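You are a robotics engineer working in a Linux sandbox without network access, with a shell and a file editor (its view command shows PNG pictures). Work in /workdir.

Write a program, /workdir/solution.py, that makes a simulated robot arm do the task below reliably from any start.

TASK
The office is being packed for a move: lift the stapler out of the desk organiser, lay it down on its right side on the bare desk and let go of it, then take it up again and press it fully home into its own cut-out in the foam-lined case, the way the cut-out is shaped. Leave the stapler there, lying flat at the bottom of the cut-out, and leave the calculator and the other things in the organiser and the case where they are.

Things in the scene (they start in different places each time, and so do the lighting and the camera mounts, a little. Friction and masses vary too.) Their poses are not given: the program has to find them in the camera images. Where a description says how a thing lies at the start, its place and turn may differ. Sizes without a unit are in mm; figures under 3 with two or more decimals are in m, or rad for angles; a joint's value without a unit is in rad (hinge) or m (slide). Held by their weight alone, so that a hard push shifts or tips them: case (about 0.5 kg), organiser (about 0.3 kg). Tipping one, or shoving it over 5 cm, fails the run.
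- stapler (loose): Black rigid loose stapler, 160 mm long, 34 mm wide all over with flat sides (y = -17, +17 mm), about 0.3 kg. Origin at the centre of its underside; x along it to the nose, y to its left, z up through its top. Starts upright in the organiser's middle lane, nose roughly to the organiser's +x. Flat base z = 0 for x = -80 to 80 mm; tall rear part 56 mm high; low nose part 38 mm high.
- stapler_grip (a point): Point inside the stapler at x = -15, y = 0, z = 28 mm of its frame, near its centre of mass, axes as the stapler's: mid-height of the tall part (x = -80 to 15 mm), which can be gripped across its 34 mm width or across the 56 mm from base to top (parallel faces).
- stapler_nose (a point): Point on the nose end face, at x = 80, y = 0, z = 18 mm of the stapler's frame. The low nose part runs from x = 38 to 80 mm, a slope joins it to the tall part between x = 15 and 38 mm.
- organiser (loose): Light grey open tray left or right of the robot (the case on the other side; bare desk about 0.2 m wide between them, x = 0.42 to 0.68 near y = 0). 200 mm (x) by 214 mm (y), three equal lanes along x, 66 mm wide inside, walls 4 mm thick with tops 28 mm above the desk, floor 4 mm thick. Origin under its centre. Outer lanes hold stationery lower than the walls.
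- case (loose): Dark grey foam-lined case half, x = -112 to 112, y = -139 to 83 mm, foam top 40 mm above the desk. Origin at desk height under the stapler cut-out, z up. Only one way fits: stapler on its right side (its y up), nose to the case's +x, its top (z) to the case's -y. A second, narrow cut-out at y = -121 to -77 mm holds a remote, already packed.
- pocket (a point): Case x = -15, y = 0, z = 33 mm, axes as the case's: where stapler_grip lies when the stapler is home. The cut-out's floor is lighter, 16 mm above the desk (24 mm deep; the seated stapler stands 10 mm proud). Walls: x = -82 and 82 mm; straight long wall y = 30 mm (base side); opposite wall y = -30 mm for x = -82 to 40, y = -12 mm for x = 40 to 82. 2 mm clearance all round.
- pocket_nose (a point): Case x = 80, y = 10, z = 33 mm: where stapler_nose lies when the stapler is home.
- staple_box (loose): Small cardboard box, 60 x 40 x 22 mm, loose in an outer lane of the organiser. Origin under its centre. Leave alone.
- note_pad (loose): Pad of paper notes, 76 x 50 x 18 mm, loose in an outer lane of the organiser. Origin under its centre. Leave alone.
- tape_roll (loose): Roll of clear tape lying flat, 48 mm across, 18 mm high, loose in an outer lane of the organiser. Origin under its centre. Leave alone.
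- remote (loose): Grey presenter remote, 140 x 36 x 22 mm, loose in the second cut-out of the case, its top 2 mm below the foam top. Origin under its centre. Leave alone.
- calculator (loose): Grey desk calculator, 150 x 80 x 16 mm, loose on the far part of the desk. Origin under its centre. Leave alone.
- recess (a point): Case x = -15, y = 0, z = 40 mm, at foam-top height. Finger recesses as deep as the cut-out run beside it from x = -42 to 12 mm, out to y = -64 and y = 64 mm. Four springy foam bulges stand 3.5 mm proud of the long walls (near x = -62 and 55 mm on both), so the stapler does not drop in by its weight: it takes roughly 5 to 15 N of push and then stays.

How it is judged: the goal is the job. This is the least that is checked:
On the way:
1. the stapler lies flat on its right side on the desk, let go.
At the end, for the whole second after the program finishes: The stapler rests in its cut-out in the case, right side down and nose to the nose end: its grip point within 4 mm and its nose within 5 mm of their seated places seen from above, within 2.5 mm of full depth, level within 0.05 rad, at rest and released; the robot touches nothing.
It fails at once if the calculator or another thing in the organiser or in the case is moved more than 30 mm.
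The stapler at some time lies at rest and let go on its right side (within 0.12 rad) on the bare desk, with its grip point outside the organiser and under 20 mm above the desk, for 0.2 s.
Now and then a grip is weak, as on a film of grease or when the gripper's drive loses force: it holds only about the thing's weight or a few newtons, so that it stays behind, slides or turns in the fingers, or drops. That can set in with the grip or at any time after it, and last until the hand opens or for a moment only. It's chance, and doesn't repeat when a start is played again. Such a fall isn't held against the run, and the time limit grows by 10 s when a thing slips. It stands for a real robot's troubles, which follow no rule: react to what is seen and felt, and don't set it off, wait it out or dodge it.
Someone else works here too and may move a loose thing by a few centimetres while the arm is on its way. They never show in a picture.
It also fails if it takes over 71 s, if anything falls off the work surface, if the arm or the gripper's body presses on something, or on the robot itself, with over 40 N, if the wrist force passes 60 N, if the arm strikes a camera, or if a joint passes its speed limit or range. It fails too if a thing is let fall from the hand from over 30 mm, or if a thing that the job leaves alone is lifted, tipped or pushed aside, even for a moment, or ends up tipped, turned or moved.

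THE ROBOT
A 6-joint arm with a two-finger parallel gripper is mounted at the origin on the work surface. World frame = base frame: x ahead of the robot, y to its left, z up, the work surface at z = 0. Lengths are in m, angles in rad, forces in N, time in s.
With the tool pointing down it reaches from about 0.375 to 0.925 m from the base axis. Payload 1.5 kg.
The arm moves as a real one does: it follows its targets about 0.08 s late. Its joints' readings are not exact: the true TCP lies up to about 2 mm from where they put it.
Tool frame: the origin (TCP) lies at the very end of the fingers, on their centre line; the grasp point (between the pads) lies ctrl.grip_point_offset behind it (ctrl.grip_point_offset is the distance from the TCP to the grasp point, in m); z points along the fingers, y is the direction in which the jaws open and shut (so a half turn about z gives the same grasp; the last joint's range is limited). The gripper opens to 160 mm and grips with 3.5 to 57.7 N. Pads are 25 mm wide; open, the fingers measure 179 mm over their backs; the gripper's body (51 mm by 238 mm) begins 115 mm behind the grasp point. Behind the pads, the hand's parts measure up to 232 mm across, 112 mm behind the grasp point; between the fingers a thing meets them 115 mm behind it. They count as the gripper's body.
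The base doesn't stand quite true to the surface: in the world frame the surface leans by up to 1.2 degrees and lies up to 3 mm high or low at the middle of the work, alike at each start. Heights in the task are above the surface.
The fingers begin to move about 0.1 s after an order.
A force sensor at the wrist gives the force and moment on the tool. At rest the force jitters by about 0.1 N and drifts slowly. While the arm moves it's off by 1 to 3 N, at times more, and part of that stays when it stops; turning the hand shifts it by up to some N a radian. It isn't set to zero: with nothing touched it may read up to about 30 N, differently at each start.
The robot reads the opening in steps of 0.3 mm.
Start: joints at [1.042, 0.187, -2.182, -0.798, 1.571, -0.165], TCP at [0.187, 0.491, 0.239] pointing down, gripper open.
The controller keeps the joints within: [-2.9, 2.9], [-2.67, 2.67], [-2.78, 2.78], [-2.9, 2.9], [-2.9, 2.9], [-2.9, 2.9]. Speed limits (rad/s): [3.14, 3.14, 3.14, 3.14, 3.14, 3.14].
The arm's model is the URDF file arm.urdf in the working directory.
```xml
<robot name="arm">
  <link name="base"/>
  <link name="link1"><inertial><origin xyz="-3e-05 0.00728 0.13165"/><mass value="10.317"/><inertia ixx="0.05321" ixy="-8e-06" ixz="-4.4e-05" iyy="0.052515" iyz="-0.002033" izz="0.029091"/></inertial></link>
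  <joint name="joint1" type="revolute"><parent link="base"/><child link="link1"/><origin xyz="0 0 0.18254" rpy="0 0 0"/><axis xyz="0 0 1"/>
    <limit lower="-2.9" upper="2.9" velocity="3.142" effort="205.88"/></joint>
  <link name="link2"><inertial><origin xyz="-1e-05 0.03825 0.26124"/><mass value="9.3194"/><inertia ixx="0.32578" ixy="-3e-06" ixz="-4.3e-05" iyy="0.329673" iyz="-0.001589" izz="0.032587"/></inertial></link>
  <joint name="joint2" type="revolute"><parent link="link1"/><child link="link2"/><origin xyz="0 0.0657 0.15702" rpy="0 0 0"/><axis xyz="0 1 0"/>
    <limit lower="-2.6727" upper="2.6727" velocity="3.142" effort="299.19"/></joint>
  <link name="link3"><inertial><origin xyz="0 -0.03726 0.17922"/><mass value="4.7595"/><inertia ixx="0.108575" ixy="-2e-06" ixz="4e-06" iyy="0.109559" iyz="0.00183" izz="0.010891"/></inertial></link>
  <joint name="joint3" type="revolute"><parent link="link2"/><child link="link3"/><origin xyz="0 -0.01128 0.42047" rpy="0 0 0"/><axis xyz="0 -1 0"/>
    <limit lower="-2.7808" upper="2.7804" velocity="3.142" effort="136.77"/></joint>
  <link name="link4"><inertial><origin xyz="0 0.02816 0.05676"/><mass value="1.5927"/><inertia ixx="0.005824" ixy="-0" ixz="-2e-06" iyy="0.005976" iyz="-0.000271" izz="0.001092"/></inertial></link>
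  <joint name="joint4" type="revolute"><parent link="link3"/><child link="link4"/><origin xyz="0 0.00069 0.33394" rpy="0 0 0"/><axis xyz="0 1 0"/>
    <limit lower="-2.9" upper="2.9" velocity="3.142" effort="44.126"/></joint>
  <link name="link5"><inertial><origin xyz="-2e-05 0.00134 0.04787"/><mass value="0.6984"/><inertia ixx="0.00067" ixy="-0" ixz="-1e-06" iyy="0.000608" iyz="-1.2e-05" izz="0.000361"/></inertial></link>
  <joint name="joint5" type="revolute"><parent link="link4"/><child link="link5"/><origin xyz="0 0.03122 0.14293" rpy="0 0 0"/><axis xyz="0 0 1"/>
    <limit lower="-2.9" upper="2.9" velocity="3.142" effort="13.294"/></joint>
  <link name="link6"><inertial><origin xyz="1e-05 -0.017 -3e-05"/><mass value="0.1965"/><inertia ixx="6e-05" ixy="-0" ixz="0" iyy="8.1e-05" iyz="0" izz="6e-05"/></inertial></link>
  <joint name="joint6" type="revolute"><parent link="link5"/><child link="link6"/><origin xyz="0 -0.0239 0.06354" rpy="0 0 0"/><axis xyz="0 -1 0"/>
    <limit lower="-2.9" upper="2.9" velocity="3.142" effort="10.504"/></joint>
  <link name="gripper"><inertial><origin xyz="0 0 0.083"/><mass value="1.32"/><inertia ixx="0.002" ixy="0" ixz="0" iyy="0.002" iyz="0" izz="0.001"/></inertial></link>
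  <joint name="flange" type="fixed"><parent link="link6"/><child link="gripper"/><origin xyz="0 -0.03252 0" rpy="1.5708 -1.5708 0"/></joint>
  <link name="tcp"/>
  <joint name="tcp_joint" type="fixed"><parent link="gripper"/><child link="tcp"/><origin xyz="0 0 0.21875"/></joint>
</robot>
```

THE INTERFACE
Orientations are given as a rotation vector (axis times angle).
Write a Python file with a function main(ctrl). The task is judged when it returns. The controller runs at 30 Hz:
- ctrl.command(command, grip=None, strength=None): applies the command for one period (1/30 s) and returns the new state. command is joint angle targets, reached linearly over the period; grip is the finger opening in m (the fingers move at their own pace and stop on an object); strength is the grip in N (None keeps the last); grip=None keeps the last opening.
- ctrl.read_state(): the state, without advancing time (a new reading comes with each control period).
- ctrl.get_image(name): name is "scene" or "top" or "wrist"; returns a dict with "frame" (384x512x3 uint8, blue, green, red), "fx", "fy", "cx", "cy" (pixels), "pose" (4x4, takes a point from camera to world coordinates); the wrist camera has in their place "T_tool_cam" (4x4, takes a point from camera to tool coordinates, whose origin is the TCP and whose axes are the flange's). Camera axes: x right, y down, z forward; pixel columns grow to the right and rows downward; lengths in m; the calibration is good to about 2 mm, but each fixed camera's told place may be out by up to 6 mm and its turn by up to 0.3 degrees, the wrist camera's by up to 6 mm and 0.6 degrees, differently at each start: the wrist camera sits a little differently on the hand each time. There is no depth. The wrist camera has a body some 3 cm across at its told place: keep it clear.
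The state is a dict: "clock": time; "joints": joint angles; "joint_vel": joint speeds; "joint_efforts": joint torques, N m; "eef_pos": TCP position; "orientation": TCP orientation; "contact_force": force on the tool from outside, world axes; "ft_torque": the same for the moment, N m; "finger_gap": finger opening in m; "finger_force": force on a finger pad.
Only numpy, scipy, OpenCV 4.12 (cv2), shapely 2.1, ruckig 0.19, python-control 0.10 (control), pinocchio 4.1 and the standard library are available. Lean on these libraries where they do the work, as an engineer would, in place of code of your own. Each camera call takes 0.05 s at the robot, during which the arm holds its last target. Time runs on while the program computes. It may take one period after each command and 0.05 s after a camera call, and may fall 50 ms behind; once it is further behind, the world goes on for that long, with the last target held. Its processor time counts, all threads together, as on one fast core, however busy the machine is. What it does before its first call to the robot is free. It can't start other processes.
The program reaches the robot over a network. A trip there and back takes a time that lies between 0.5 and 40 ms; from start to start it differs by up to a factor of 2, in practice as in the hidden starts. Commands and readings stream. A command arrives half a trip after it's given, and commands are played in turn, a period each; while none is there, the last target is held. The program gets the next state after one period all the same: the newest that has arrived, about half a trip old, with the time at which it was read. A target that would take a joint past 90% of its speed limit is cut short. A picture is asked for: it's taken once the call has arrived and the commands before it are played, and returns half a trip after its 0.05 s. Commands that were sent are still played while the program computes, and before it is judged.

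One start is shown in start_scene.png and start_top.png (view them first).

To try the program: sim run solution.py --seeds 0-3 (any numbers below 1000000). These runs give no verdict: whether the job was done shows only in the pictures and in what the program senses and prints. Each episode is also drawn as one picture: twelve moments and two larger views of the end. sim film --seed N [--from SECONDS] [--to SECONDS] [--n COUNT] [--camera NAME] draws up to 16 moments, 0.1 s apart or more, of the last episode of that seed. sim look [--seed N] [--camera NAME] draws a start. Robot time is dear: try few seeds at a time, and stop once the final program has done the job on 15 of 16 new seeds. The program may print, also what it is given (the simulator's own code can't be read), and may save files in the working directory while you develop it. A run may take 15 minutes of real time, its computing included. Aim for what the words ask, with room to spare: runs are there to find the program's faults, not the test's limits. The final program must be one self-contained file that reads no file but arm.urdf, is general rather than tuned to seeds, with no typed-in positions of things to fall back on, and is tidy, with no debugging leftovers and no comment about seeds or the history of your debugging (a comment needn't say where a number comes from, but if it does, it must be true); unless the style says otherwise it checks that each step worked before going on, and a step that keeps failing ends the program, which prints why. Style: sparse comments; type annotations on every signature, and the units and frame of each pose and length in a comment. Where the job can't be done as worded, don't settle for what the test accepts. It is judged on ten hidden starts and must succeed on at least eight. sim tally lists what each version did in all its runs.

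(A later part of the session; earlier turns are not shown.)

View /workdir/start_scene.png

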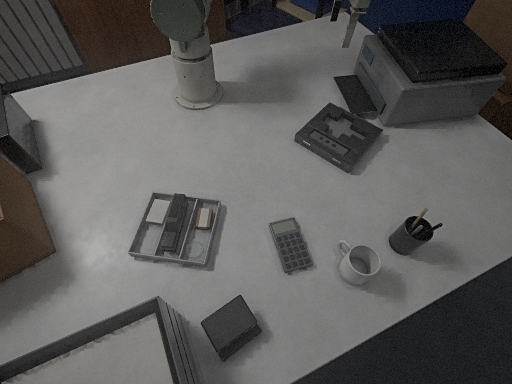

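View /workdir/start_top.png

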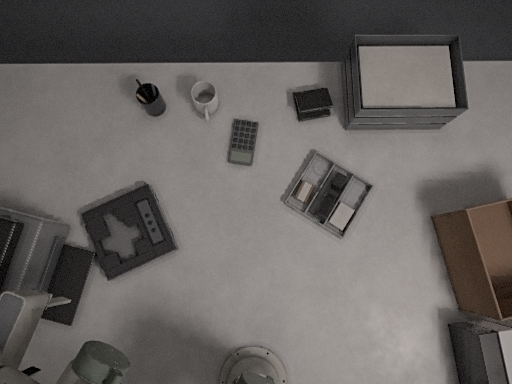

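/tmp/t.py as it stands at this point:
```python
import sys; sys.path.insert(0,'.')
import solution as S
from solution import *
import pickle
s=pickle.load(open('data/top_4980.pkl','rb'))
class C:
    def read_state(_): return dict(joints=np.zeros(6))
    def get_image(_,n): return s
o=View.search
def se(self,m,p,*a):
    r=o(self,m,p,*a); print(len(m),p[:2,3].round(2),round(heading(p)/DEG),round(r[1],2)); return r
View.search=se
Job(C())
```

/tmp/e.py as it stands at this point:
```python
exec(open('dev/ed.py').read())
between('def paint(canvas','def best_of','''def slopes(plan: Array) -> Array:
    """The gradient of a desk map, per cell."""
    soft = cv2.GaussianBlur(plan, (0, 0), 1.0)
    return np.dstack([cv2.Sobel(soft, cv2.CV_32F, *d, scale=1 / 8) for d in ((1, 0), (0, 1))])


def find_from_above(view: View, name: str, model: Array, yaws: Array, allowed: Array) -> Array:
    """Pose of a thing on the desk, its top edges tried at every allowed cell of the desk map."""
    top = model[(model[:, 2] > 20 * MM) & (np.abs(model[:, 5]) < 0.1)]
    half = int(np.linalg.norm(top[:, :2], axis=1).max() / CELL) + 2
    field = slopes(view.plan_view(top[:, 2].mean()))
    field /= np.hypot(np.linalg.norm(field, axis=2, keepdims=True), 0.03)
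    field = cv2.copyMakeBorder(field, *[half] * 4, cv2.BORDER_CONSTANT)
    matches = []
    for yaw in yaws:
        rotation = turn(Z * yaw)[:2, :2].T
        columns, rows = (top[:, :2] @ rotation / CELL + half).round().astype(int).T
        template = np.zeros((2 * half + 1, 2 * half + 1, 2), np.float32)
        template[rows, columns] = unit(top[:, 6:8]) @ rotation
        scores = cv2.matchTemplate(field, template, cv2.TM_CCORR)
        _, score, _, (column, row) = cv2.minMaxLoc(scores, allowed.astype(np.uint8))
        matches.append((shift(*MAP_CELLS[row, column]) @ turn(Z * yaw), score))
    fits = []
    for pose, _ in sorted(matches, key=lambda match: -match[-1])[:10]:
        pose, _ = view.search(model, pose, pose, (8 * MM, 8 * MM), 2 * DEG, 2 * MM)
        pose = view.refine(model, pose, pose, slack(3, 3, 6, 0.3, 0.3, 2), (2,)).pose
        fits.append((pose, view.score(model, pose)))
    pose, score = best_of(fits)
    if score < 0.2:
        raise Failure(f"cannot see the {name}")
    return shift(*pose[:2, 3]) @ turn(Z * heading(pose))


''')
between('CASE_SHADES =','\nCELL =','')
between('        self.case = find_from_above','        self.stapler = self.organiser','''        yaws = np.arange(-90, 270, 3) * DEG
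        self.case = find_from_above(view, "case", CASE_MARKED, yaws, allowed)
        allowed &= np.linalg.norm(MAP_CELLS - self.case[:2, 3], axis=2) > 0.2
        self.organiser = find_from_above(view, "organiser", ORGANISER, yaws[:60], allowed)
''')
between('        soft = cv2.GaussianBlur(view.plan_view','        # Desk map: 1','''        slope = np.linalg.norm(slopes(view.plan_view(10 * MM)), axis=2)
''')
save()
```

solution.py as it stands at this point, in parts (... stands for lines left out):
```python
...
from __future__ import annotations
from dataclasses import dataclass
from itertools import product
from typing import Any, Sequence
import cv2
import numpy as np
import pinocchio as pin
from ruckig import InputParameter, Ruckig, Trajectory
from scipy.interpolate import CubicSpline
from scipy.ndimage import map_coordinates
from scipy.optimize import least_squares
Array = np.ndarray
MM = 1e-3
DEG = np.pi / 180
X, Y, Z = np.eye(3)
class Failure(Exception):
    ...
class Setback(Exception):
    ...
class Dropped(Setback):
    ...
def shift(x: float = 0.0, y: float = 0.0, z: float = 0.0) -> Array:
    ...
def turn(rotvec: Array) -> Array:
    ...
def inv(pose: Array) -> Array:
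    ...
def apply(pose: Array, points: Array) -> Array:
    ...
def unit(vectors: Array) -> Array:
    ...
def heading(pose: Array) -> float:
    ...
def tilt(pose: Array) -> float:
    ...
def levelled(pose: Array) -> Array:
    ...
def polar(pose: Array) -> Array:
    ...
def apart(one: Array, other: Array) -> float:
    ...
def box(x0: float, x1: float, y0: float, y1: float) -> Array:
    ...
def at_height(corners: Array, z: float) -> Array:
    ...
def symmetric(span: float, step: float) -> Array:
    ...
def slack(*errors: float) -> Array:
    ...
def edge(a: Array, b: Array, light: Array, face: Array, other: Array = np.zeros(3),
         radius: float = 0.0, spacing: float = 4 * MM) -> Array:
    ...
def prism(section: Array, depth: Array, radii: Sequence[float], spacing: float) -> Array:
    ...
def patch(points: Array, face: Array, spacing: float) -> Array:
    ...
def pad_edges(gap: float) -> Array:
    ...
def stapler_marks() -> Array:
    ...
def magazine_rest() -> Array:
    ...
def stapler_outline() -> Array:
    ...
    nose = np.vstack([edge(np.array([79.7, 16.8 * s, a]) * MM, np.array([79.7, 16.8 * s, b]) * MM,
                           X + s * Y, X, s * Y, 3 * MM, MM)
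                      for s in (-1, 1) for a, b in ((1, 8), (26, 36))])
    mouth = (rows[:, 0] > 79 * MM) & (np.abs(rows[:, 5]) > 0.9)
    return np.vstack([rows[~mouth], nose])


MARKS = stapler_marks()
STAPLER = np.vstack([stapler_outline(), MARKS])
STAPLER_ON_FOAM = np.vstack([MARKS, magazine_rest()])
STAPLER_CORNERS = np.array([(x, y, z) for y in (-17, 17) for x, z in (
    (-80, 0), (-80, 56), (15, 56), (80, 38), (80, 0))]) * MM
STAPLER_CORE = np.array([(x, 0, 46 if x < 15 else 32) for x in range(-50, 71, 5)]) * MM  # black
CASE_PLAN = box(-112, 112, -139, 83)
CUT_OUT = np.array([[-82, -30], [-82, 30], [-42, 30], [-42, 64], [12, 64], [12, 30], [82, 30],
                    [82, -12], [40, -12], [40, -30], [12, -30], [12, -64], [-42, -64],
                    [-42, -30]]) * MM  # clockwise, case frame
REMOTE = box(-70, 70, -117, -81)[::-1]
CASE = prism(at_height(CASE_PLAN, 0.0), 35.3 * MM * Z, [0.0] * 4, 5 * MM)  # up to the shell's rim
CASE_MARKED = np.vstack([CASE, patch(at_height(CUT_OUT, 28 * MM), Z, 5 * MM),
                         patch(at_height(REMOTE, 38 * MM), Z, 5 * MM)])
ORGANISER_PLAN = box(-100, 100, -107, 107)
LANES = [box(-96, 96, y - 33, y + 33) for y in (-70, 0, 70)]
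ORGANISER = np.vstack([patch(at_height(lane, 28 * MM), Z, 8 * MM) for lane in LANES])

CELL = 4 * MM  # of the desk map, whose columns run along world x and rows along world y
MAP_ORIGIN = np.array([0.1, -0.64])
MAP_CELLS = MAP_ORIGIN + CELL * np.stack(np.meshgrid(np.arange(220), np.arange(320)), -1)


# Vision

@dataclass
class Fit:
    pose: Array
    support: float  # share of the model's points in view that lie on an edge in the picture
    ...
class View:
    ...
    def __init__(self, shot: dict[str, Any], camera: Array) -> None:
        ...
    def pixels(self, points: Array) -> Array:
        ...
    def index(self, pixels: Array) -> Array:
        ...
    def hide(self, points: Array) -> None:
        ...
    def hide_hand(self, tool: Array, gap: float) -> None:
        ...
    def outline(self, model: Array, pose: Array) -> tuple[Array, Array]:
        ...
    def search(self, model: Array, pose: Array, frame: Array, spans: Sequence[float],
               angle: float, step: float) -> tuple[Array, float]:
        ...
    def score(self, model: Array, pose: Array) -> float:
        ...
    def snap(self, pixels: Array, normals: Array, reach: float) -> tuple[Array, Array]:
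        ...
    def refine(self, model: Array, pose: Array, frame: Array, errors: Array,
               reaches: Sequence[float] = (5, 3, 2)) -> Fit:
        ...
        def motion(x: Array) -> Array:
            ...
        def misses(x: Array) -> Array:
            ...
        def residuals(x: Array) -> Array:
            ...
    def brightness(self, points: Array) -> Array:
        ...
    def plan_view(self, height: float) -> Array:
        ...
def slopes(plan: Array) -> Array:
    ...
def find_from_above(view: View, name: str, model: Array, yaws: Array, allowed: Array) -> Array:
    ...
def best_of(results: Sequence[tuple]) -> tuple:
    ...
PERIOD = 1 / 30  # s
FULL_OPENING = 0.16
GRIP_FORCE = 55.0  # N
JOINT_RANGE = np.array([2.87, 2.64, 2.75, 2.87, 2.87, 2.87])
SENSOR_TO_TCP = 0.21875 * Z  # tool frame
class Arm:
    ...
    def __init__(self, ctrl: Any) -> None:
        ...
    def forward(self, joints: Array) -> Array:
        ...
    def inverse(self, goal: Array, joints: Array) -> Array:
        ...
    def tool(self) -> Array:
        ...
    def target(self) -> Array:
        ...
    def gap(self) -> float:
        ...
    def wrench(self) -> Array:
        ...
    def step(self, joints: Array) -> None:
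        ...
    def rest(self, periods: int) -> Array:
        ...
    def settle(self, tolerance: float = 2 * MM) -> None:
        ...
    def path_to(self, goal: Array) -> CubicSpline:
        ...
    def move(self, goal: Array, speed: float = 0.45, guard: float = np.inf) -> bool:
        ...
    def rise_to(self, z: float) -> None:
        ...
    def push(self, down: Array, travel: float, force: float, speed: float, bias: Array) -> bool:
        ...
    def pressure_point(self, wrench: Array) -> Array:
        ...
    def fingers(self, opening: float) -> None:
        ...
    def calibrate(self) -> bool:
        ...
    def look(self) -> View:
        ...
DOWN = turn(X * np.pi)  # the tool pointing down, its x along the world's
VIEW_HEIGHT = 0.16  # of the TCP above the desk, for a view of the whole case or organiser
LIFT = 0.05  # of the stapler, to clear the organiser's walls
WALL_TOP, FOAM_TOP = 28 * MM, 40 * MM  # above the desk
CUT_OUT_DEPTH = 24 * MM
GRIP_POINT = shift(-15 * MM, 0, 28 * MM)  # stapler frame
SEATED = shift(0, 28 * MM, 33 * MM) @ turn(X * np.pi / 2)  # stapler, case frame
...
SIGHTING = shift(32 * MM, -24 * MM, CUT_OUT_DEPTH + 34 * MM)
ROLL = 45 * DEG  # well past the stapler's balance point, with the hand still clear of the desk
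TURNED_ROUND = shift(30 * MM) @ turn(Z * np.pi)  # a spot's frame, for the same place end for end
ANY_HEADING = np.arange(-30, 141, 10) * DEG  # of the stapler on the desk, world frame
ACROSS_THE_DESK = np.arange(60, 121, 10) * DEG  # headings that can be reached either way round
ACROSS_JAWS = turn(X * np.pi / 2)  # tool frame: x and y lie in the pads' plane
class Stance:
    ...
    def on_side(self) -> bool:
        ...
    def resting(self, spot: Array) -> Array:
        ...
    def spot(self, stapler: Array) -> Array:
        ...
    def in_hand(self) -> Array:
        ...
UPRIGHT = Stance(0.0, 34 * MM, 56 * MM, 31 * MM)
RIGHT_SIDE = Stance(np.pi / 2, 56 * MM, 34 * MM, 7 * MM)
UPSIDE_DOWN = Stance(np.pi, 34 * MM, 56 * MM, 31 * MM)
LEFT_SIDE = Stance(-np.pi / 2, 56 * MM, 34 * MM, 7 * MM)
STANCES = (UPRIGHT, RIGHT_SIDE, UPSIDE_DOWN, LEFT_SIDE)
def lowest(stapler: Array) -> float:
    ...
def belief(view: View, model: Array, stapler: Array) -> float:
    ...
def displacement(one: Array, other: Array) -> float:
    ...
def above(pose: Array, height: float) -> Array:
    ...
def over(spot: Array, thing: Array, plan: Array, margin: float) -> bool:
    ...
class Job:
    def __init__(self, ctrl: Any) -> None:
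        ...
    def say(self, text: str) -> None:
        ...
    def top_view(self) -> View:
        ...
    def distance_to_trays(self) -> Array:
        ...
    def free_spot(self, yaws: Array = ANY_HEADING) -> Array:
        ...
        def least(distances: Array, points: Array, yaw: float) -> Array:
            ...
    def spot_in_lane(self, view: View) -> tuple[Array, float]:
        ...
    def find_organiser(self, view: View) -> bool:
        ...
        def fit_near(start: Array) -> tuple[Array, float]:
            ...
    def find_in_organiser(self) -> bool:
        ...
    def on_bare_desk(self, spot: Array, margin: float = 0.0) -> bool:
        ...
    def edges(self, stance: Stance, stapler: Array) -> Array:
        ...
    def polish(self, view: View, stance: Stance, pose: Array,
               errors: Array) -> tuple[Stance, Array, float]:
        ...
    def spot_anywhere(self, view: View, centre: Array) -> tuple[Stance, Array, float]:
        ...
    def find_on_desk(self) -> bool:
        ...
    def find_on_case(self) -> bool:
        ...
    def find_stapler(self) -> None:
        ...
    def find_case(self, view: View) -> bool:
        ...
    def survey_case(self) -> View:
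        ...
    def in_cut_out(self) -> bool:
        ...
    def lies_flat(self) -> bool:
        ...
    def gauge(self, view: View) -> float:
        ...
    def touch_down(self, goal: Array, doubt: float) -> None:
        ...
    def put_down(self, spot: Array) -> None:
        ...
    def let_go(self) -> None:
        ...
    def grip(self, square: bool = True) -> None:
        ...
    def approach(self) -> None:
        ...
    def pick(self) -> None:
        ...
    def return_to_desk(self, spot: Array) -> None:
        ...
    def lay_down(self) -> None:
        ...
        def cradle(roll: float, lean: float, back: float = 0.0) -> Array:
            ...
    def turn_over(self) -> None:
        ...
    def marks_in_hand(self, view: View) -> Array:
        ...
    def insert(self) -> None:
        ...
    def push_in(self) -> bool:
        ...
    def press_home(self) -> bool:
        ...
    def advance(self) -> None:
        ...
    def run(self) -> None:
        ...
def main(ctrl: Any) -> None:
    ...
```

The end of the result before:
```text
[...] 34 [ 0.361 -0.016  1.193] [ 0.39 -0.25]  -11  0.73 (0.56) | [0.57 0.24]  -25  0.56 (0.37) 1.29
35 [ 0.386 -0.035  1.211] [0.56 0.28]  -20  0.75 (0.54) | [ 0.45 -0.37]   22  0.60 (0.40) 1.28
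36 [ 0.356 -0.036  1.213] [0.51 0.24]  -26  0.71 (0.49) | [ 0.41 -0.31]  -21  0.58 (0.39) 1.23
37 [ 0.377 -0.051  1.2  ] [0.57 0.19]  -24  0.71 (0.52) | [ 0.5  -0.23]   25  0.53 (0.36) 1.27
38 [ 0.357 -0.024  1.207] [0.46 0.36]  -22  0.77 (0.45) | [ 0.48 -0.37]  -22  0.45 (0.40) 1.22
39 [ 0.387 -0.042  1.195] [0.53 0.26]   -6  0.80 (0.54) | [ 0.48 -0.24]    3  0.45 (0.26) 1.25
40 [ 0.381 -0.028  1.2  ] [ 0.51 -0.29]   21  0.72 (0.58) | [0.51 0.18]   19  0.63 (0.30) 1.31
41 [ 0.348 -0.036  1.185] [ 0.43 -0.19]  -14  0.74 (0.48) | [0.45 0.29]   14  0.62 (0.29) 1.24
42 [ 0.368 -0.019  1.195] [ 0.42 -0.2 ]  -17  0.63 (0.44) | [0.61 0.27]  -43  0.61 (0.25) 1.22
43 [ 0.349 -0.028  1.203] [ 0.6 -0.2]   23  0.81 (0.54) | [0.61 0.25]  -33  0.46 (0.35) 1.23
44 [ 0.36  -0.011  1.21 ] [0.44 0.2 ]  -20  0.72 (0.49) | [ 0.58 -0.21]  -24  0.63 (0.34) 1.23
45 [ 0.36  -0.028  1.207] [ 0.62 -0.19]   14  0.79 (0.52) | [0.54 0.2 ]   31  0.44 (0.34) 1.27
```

```bash
cd /workdir && cat > /tmp/t.py <<'EOF'
import sys; sys.path.insert(0,'.')
import solution as S
from solution import *
import pickle,glob,os
shots=[pickle.load(open(f,'rb')) for f in sorted(glob.glob('data/top_*'),key=os.path.getmtime)]
bo=S.best_of
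def b(r): print([(p[:2,3].round(2).tolist(),round(heading(p)/DEG),round(s,2)) for p,s in r]); return bo(r)
S.best_of=b; ims=[]
for i in (3,12,19,20):
    s=shots[i]
    class C:
        def read_state(_): return dict(joints=np.zeros(6))
        def get_image(_,n): return s
    j=Job(C()); ims.append(s['frame'][100:290,40:430])
cv2.imwrite('m.png',cv2.resize(np.vstack([np.hstack(ims[:2]),np.hstack(ims[2:])]),None,fx=2.4,fy=2.4,interpolation=cv2.INTER_CUBIC))
EOF
python3 /tmp/t.py
```

View /workdir/m.png

```text
[([0.46, -0.44], 172, 0.63), ([0.46, -0.38], -8, 0.66), ([0.46, -0.44], 172, 0.64), ([0.46, -0.44], 172, 0.63), ([0.46, -0.38], -8, 0.66), ([0.46, -0.38], -8, 0.64), ([0.51, 0.21], -155, 0.42), ([0.46, -0.38], -7, 0.64), ([0.46, -0.44], 173, 0.64), ([0.49, 0.27], 26, 0.38)]
[([0.51, 0.24], 26, 0.66), ([0.51, 0.24], 26, 0.65), ([0.5, 0.27], -64, 0.3), ([0.53, 0.19], 24, 0.38), ([0.53, 0.19], 25, 0.39), ([0.5, 0.27], -64, 0.3), ([0.5, 0.27], -64, 0.3), ([0.52, 0.2], -58, 0.22), ([0.5, 0.26], -64, 0.3), ([0.49, 0.27], -70, 0.23)]
[([0.46, -0.2], -10, 0.77), ([0.46, -0.2], -10, 0.77), ([0.46, -0.2], -10, 0.76), ([0.46, -0.2], -10, 0.76), ([0.46, -0.2], -8, 0.75), ([0.48, 0.23], 114, 0.45), ([0.49, 0.27], 24, 0.46), ([0.43, -0.23], 80, 0.53), ([0.48, 0.23], 114, 0.45), ([0.46, -0.2], -13, 0.67)]
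[([0.52, 0.22], -66, 0.35), ([0.52, 0.22], -66, 0.36), ([0.49, 0.3], 24, 0.3), ([0.49, 0.3], 23, 0.31), ([0.51, 0.22], -66, 0.35), ([0.49, 0.3], 24, 0.3), ([0.52, 0.22], -69, 0.32), ([0.51, 0.22], -65, 0.34), ([0.87, -0.24], -1, 0.23), ([0.5, 0.31], 21, 0.29)]
[([0.42, -0.21], 25, 0.69), ([0.44, -0.26], -155, 0.54), ([0.44, -0.26], -155, 0.53), ([0.42, -0.21], 25, 0.69), ([0.42, -0.21], 25, 0.69), ([0.44, -0.26], -156, 0.57), ([0.42, -0.21], 26, 0.66), ([0.44, -0.26], -154, 0.59), ([0.41, -0.2], 20, 0.47), ([0.45, -0.22], -65, 0.48)]
[([0.49, 0.25], 29, 0.53), ([0.49, 0.25], 29, 0.53), ([0.5, 0.22], -61, 0.29), ([0.5, 0.23], -65, 0.27), ([0.5, 0.22], -61, 0.28), ([0.5, 0.22], -61, 0.29), ([0.49, 0.24], -56, 0.23), ([0.5, 0.23], -66, 0.25), ([0.49, 0.23], -70, 0.23), ([0.49, 0.25], 29, 0.52)]
[([0.59, 0.25], 11, 0.73), ([0.59, 0.25], 11, 0.74), ([0.59, 0.25], 11, 0.73), ([0.59, 0.25], 10, 0.73), ([0.59, 0.25], 7, 0.65), ([0.59, 0.25], 13, 0.7), ([0.56, 0.22], 101, 0.53), ([0.56, 0.22], 101, 0.53), ([0.56, 0.22], 101, 0.53), ([0.6, 0.25], 4, 0.57)]
[([0.54, -0.42], 32, 0.45), ([0.5, -0.36], 32, 0.48), ([0.35, 0.59], -17, 0.38), ([0.54, -0.42], 33, 0.45), ([0.52, -0.38], -57, 0.24), ([0.34, 0.59], -16, 0.33), ([0.52, -0.38], -58, 0.23), ([0.5, -0.34], -57, 0.25), ([0.34, 0.59], -14, 0.34), ([0.53, -0.39], -60, 0.21)]
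```

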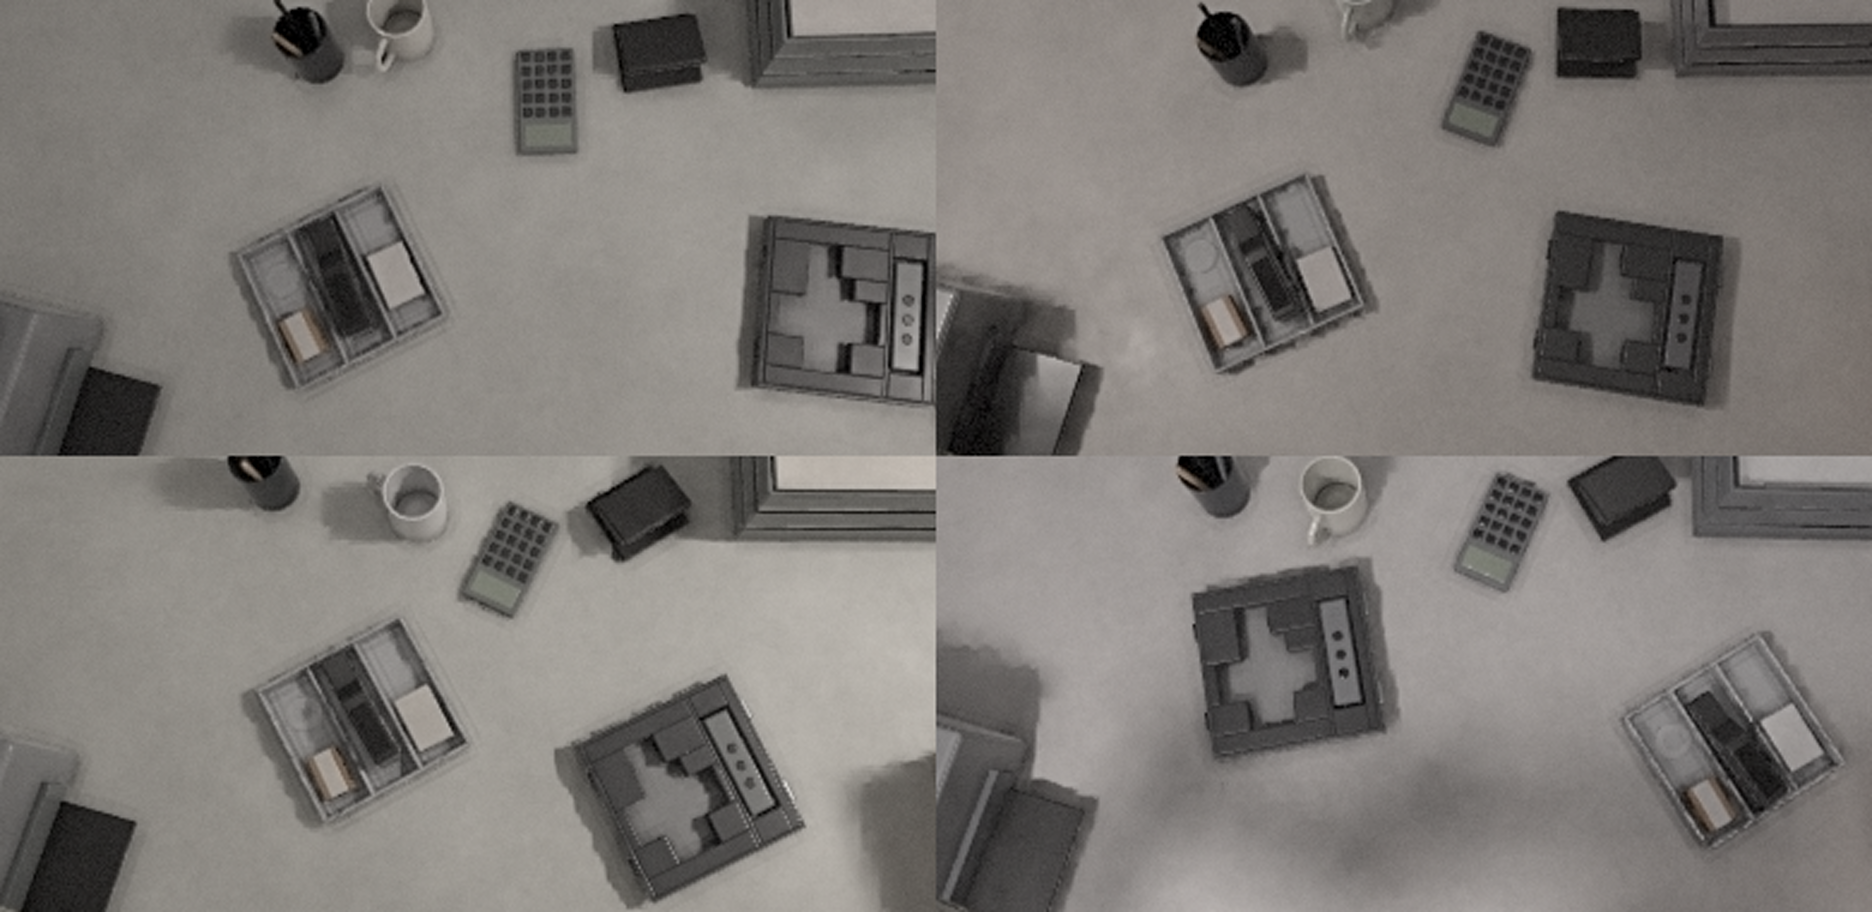

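```bash
cd /workdir && cat > /tmp/e.py <<'EOF'
exec(open('dev/ed.py').read())
between('def find_from_above','def best_of','''def find_from_above(view: View, name: str, model: Array, shades: Array, yaws: Array,
                    allowed: Array) -> Array:
    """Pose of a thing on the desk, its top edges and shading tried at every allowed map cell."""
    top = model[(model[:, 2] > 20 * MM) & (np.abs(model[:, 5]) < 0.1)]
    half = int(np.linalg.norm(top[:, :2], axis=1).max() / CELL) + 2
    plan = cv2.copyMakeBorder(view.plan_view(top[:, 2].mean()), *[half] * 4, cv2.BORDER_REPLICATE)
    field = slopes(plan)
    field /= np.hypot(np.linalg.norm(field, axis=2, keepdims=True), 0.03)

    def correlate(picture: Array, points: Array, weights: Array) -> Array:
        columns, rows = (points / CELL + half).round().astype(int).T
        template = np.zeros((2 * half + 1, 2 * half + 1, *weights.shape[1:]), np.float32)
        np.add.at(template, (rows, columns), weights)
        return cv2.matchTemplate(picture, template, cv2.TM_CCORR)

    matches = []
    for yaw in yaws:
        rotation = turn(Z * yaw)[:2, :2].T
        edges = correlate(field, top[:, :2] @ rotation, unit(top[:, 6:8]) @ rotation / len(top))
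        contrast = 0.3 * np.tanh(3 * correlate(plan, shades[:, :2] @ rotation, shades[:, 2]))
        _, score, _, (column, row) = cv2.minMaxLoc(edges + contrast, allowed.astype(np.uint8))
        pose = shift(*MAP_CELLS[row, column]) @ turn(Z * yaw)
        matches.append((pose, contrast[row, column], score))
    fits = []
    for pose, bonus, _ in sorted(matches, key=lambda match: -match[-1])[:6]:
        pose, _ = view.search(model, pose, pose, (20 * MM, 20 * MM), 4 * DEG, 2.5 * MM)
        pose = view.refine(model, pose, pose, slack(3, 3, 6, 0.3, 0.3, 2), (2,)).pose
        fits.append((pose, view.score(model, pose) + bonus))
    pose, score = best_of(fits)
    if score < 0.45:
        raise Failure(f"cannot see the {name}")
    return shift(*pose[:2, 3]) @ turn(Z * heading(pose))


''')
rep('''MARKS = stapler_marks()
''','''def shading(light: Sequence[tuple], dark: Sequence[tuple]) -> Array:
    """Rows of x, y (m) and a weight that gives light less dark, from boxes x0, x1, y0, y1 in mm."""
    rows = []
    for sign, boxes in ((1, light), (-1, dark)):
        points = [point for x0, x1, y0, y1 in boxes
                  for point in product(range(x0, x1 + 1, 4), range(y0, y1 + 1, 4))]
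        rows.append(at_height(np.array(points) * MM, sign / len(points)))
    return np.vstack(rows)


MARKS = stapler_marks()
''')
rep('''lane in LANES])

''','''lane in LANES])
CASE_SHADES = shading([(-70, 70, -6, 22), (-34, 6, -54, 54), (-64, 64, -111, -87)],
                      [(-100, -48, 38, 74), (20, 100, 38, 74), (-100, -48, -70, -38),
                       (20, 100, -70, -38)])
ORGANISER_SHADES = shading([(-88, 88, -94, -46), (-88, 88, 46, 94)], [(-72, 72, -16, 16)])

''')
rep('"case", CASE_MARKED, yaws','"case", CASE_MARKED, CASE_SHADES, yaws')
rep('''"organiser", ORGANISER, yaws[:60], allowed)''','''"organiser", ORGANISER, ORGANISER_SHADES,
                                         yaws[yaws < np.pi / 2], allowed)''')
save()
EOF
python3 /tmp/e.py; python3 dev/t_top4.py | cut -d']' -f2-; cp m.png m3.png;  python3 dev/t_top4.py 1 | cut -d']' -f2-
```

View /workdir/m3.png

View /workdir/m.png

```text
 [0.45 0.42]    1  0.95 (0.58) | [ 0.55 -0.29]   17  0.90 (0.00) 1.63
 [ 0.51 -0.29]   21  0.93 (0.00) | [0.51 0.18]   19  0.92 (0.55) 1.60
 [0.54 0.29]   -9  0.93 (0.00) | [ 0.55 -0.29]   24  0.88 (0.00) 1.56
 [ 0.46 -0.38]   -8  0.88 (0.00) | [0.51 0.24]   26  0.95 (0.52) 1.58
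 [0.46 0.36]  -23  0.97 (0.00) | [ 0.48 -0.37]  -22  0.72 (0.50) 1.57
 [0.56 0.32]   10  0.73 (0.00) | [ 0.47 -0.34]  -49  0.94 (0.65) 1.56
 [0.47 0.43]    8  1.01 (0.00) | [ 0.52 -0.27]    6  0.68 (0.49) 1.51
 [0.55 0.36]    5  0.92 (0.00) | [ 0.61 -0.25]    5  0.90 (0.57) 1.50
 [ 0.42 -0.36]   25  0.95 (0.00) | [0.59 0.28]  -20  0.89 (0.00) 1.48
 [ 0.48 -0.31]   22  0.87 (0.00) | [0.49 0.26]   26  0.93 (0.00) 1.48
 [0.46 0.16]    9  0.90 (0.00) | [ 0.52 -0.31]  -21  0.92 (0.00) 1.49
 [ 0.53 -0.24]   19  0.96 (0.00) | [0.62 0.19]  -31  0.77 (0.55) 1.48
 [ 0.46 -0.2 ]  -10  1.01 (0.00) | [0.51 0.25]   24  0.81 (0.56) 1.51
 [ 0.46 -0.18]  -20  0.90 (0.00) | [0.45 0.25]    9  0.83 (0.52) 1.55
 [0.46 0.27]   17  0.83 (0.00) | [ 0.53 -0.26]  -43  0.79 (0.64) 1.51
 [0.5  0.24]  -12  0.93 (0.00) | [ 0.48 -0.23]   -4  0.92 (0.00) 1.42
 [ 0.51 -0.28]   -6  0.97 (0.00) | [0.53 0.31]   46  0.92 (0.00) 1.43
 [0.54 0.28]   -9  0.93 (0.00) | [ 0.61 -0.25]   36  0.73 (0.50) 1.45
 [0.55 0.33]  -12  0.94 (0.00) | [ 0.58 -0.21]   13  0.81 (0.60) 1.48
 [ 0.42 -0.21]   25  0.92 (0.00) | [0.52 0.19]   29  0.87 (0.50) 1.45
 [0.59 0.25]   11  0.99 (0.00) | [ 0.5  -0.36]   32  0.78 (0.60) 1.48
 [0.59 0.22]    3  1.06 (0.00) | [ 0.59 -0.29]   37  0.83 (0.62) 1.43
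 [0.45 0.41]   14  0.87 (0.00) | [ 0.5  -0.34]  -17  0.94 (0.00) 1.47
 [ 0.51 -0.34]  -24  1.00 (0.00) | [0.59 0.26]  -28  0.86 (0.48) 1.48
 [0.47 0.27]  -14  1.03 (0.00) | [ 0.43 -0.17]   -4  0.88 (0.00) 1.48
 [0.44 0.4 ]   -6  0.92 (0.00) | [ 0.61 -0.2 ]   -4  0.80 (0.49) 1.47
 [0.56 0.27]    3  1.02 (0.00) | [ 0.45 -0.39]  -23  0.79 (0.45) 1.50
 [0.58 0.21]   11  0.83 (0.00) | [ 0.45 -0.17]   15  0.78 (0.00) 1.50
 [ 0.5 -0.3]  -17  0.93 (0.00) | [0.54 0.2 ]    3  0.82 (0.61) 1.53
 [ 0.52 -0.33]    4  1.01 (0.00) | [0.5  0.21]   16  0.89 (0.61) 1.54
 [0.54 0.26]  -23  1.02 (0.00) | [ 0.52 -0.23]  -35  0.80 (0.00) 1.52
 [ 0.54 -0.35]    5  0.97 (0.00) | [0.47 0.27]  -35  0.79 (0.62) 1.50
 [ 0.42 -0.24]  -12  0.99 (0.00) | [0.54 0.32]  -18  0.72 (0.56) 1.49
 [0.57 0.25]   15  1.01 (0.00) | [ 0.57 -0.3 ]   -5  0.92 (0.41) 1.51
 [ 0.39 -0.25]  -11  0.98 (0.00) | [0.57 0.24]  -25  0.86 (0.61) 1.51
 [0.56 0.28]  -18  0.96 (0.00) | [ 0.45 -0.37]   22  0.88 (0.53) 1.51
 [0.51 0.25]  -24  0.97 (0.00) | [ 0.38 -0.38]  -21  0.89 (0.00) 1.49
 [0.57 0.19]  -24  0.93 (0.00) | [ 0.5  -0.23]   25  0.81 (0.54) 1.54
 [0.46 0.36]  -23  0.97 (0.00) | [ 0.48 -0.37]  -22  0.72 (0.50) 1.56
 [0.53 0.26]   -6  1.03 (0.00) | [ 0.48 -0.24]    3  0.73 (0.54) 1.51
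 [ 0.51 -0.29]   21  0.93 (0.00) | [0.51 0.18]   19  0.92 (0.55) 1.53
 [ 0.43 -0.19]  -14  0.99 (0.00) | [0.45 0.29]   14  0.92 (0.58) 1.55
 [ 0.42 -0.2 ]  -16  0.86 (0.00) | [0.61 0.27]  -43  0.88 (0.48) 1.54
 [ 0.6 -0.2]   23  1.06 (0.00) | [0.61 0.25]  -33  0.76 (0.51) 1.54
 [0.44 0.2 ]  -21  0.94 (0.00) | [ 0.58 -0.21]  -24  0.93 (0.63) 1.56
 [ 0.62 -0.19]   14  1.05 (0.00) | [0.54 0.2 ]   31  0.73 (0.61) 1.56
 [0.54 0.31]  -12  0.94 (0.00) | [ 0.57 -0.24]   13  0.79 (0.63) 1.52
 [ 0.42 -0.19]   24  0.91 (0.00) | [0.53 0.2 ]   28  0.86 (0.50) 1.48
 [ 0.41 -0.25]   -6  1.00 (0.00) | [0.57 0.27]  -40  0.83 (0.54) 1.45
 [ 0.52 -0.21]  -13  1.00 (0.00) | [0.52 0.18]  -33  0.92 (0.00) 1.43
 [ 0.43 -0.21]   -4  1.09 (0.00) | [0.42 0.36]   -5  0.84 (0.00) 1.47
 [0.49 0.25]  -13  1.05 (0.00) | [ 0.47 -0.27]  -36  0.83 (0.58) 1.50
 [ 0.49 -0.2 ]  -23  0.98 (0.00) | [0.42 0.29]   14  0.88 (0.43) 1.49
 [ 0.49 -0.32]   11  1.03 (0.00) | [0.63 0.25]  -22  0.89 (0.50) 1.51
 [0.6  0.19]   12  0.91 (0.00) | [ 0.55 -0.34]    1  0.80 (0.55) 1.51
 [0.46 0.41]    1  0.97 (0.00) | [ 0.54 -0.31]   16  0.90 (0.76) 1.49
 [0.51 0.23]    3  0.94 (0.00) | [ 0.54 -0.27]  -16  0.90 (0.62) 1.49
 [0.49 0.29]   -6  0.91 (0.00) | [ 0.65 -0.21]    4  0.78 (0.51) 1.52
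 [ 0.52 -0.26]   -5  1.09 (0.00) | [0.58 0.23]   22  0.87 (0.00) 1.52
 [ 0.51 -0.27]   -4  1.01 (0.00) | [0.5  0.35]    4  0.81 (0.61) 1.58
 [ 0.47 -0.22]  -22  1.03 (0.00) | [0.52 0.37]   16  0.83 (0.63) 1.56
 [ 0.53 -0.29]   19  0.99 (0.00) | [0.59 0.29]   21  0.89 (0.44) 1.58
 [ 0.41 -0.37]    7  1.01 (0.00) | [0.45 0.28]  -24  0.78 (0.61) 1.56
 [ 0.54 -0.21]  -22  0.93 (0.00) | [0.48 0.3 ]    8  0.88 (0.00) 1.50
 [0.6  0.25]    9  1.04 (0.00) | [ 0.48 -0.37]   30  0.77 (0.53) 1.53
 [0.59 0.23]    4  1.10 (0.00) | [ 0.59 -0.28]   37  0.82 (0.00) 1.56
 [0.46 0.42]   12  0.85 (0.00) | [ 0.49 -0.34]  -19  0.92 (0.41) 1.49
 [ 0.49 -0.34]  -26  0.99 (0.00) | [0.57 0.27]  -30  0.86 (0.50) 1.48
 [0.5  0.29]  -17  1.02 (0.00) | [ 0.44 -0.14]   -7  0.88 (0.00) 1.45
 [0.46 0.39]   -7  0.95 (0.00) | [ 0.61 -0.22]   -6  0.80 (0.53) 1.50
 [0.58 0.28]    2  1.11 (0.00) | [ 0.44 -0.38]  -25  0.77 (0.50) 1.58
 [0.58 0.21]    8  0.82 (0.00) | [ 0.43 -0.16]   13  0.78 (0.45) 1.64
 [ 0.5  -0.32]  -16  0.94 (0.00) | [0.55 0.19]    2  0.84 (0.61) 1.64
 [ 0.52 -0.34]    2  1.02 (0.00) | [0.51 0.2 ]   14  0.88 (0.56) 1.64
 [0.49 0.23]   -2  0.89 (0.00) | [ 0.47 -0.32]   11  0.77 (0.51) 1.56
 [ 0.52 -0.26]   21  1.05 (0.00) | [0.56 0.22]    1  0.81 (0.62) 1.62
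 [ 0.42 -0.3 ]  -22  0.92 (0.00) | [0.48 0.28]    7  0.83 (0.61) 1.62
 [0.42 0.4 ]   10  0.97 (0.00) | [ 0.45 -0.3 ]   12  0.89 (0.48) 1.61
 [0.48 0.24]  -21  1.01 (0.00) | [ 0.52 -0.2 ]    2  0.92 (0.00) 1.64
 [0.52 0.26]  -19  0.88 (0.00) | [ 0.44 -0.23]   23  0.77 (0.45) 1.67
 [ 0.46 -0.34]   15  0.99 (0.00) | [0.59 0.18]   11  0.89 (0.55) 1.65
 [0.4  0.33]    4  0.97 (0.00) | [ 0.52 -0.19]  -15  0.84 (0.67) 1.59
 [0.4  0.23]  -25  0.97 (0.00) | [ 0.41 -0.23]   30  0.88 (0.46) 1.57
 [0.55 0.33]   10  0.95 (0.00) | [ 0.54 -0.26]   19  0.84 (0.00) 1.60
 [0.4  0.24]  -12  0.96 (0.00) | [ 0.42 -0.34]   26  0.89 (0.00) 1.59
 [ 0.48 -0.23]  -28  0.97 (0.00) | [0.63 0.19]    8  0.77 (0.60) 1.62
 [0.62 0.27]    6  0.89 (0.00) | [ 0.55 -0.21]  -15  0.95 (0.44) 1.61
 [ 0.53 -0.21]   20  0.98 (0.00) | [0.58 0.23]  -23  0.79 (0.46) 1.61
 [0.49 0.27]  -13  0.95 (0.00) | [ 0.43 -0.34]  -33  0.82 (0.55) 1.60
 [ 0.4  -0.35]  -16  0.92 (0.00) | [0.5  0.28]    6  0.86 (0.47) 1.60
 [0.44 0.2 ]   10  0.96 (0.00) | [ 0.55 -0.12]   20  0.86 (0.00) 1.61
 [0.49 0.35]   19  1.00 (0.00) | [ 0.58 -0.29]    3  0.72 (0.50) 1.66
 [0.56 0.16]   17  0.90 (0.00) | [ 0.45 -0.19]   21  0.84 (0.00) 1.62
 [ 0.57 -0.26]  -24  0.84 (0.00) | [0.57 0.28]    2  0.93 (0.45) 1.54
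 [0.52 0.32]   16  1.01 (0.00) | [ 0.55 -0.34]   40  0.76 (0.00) 1.47
 [ 0.49 -0.19]  -24  0.93 (0.00) | [0.58 0.34]   -7  0.83 (0.48) 1.50
```

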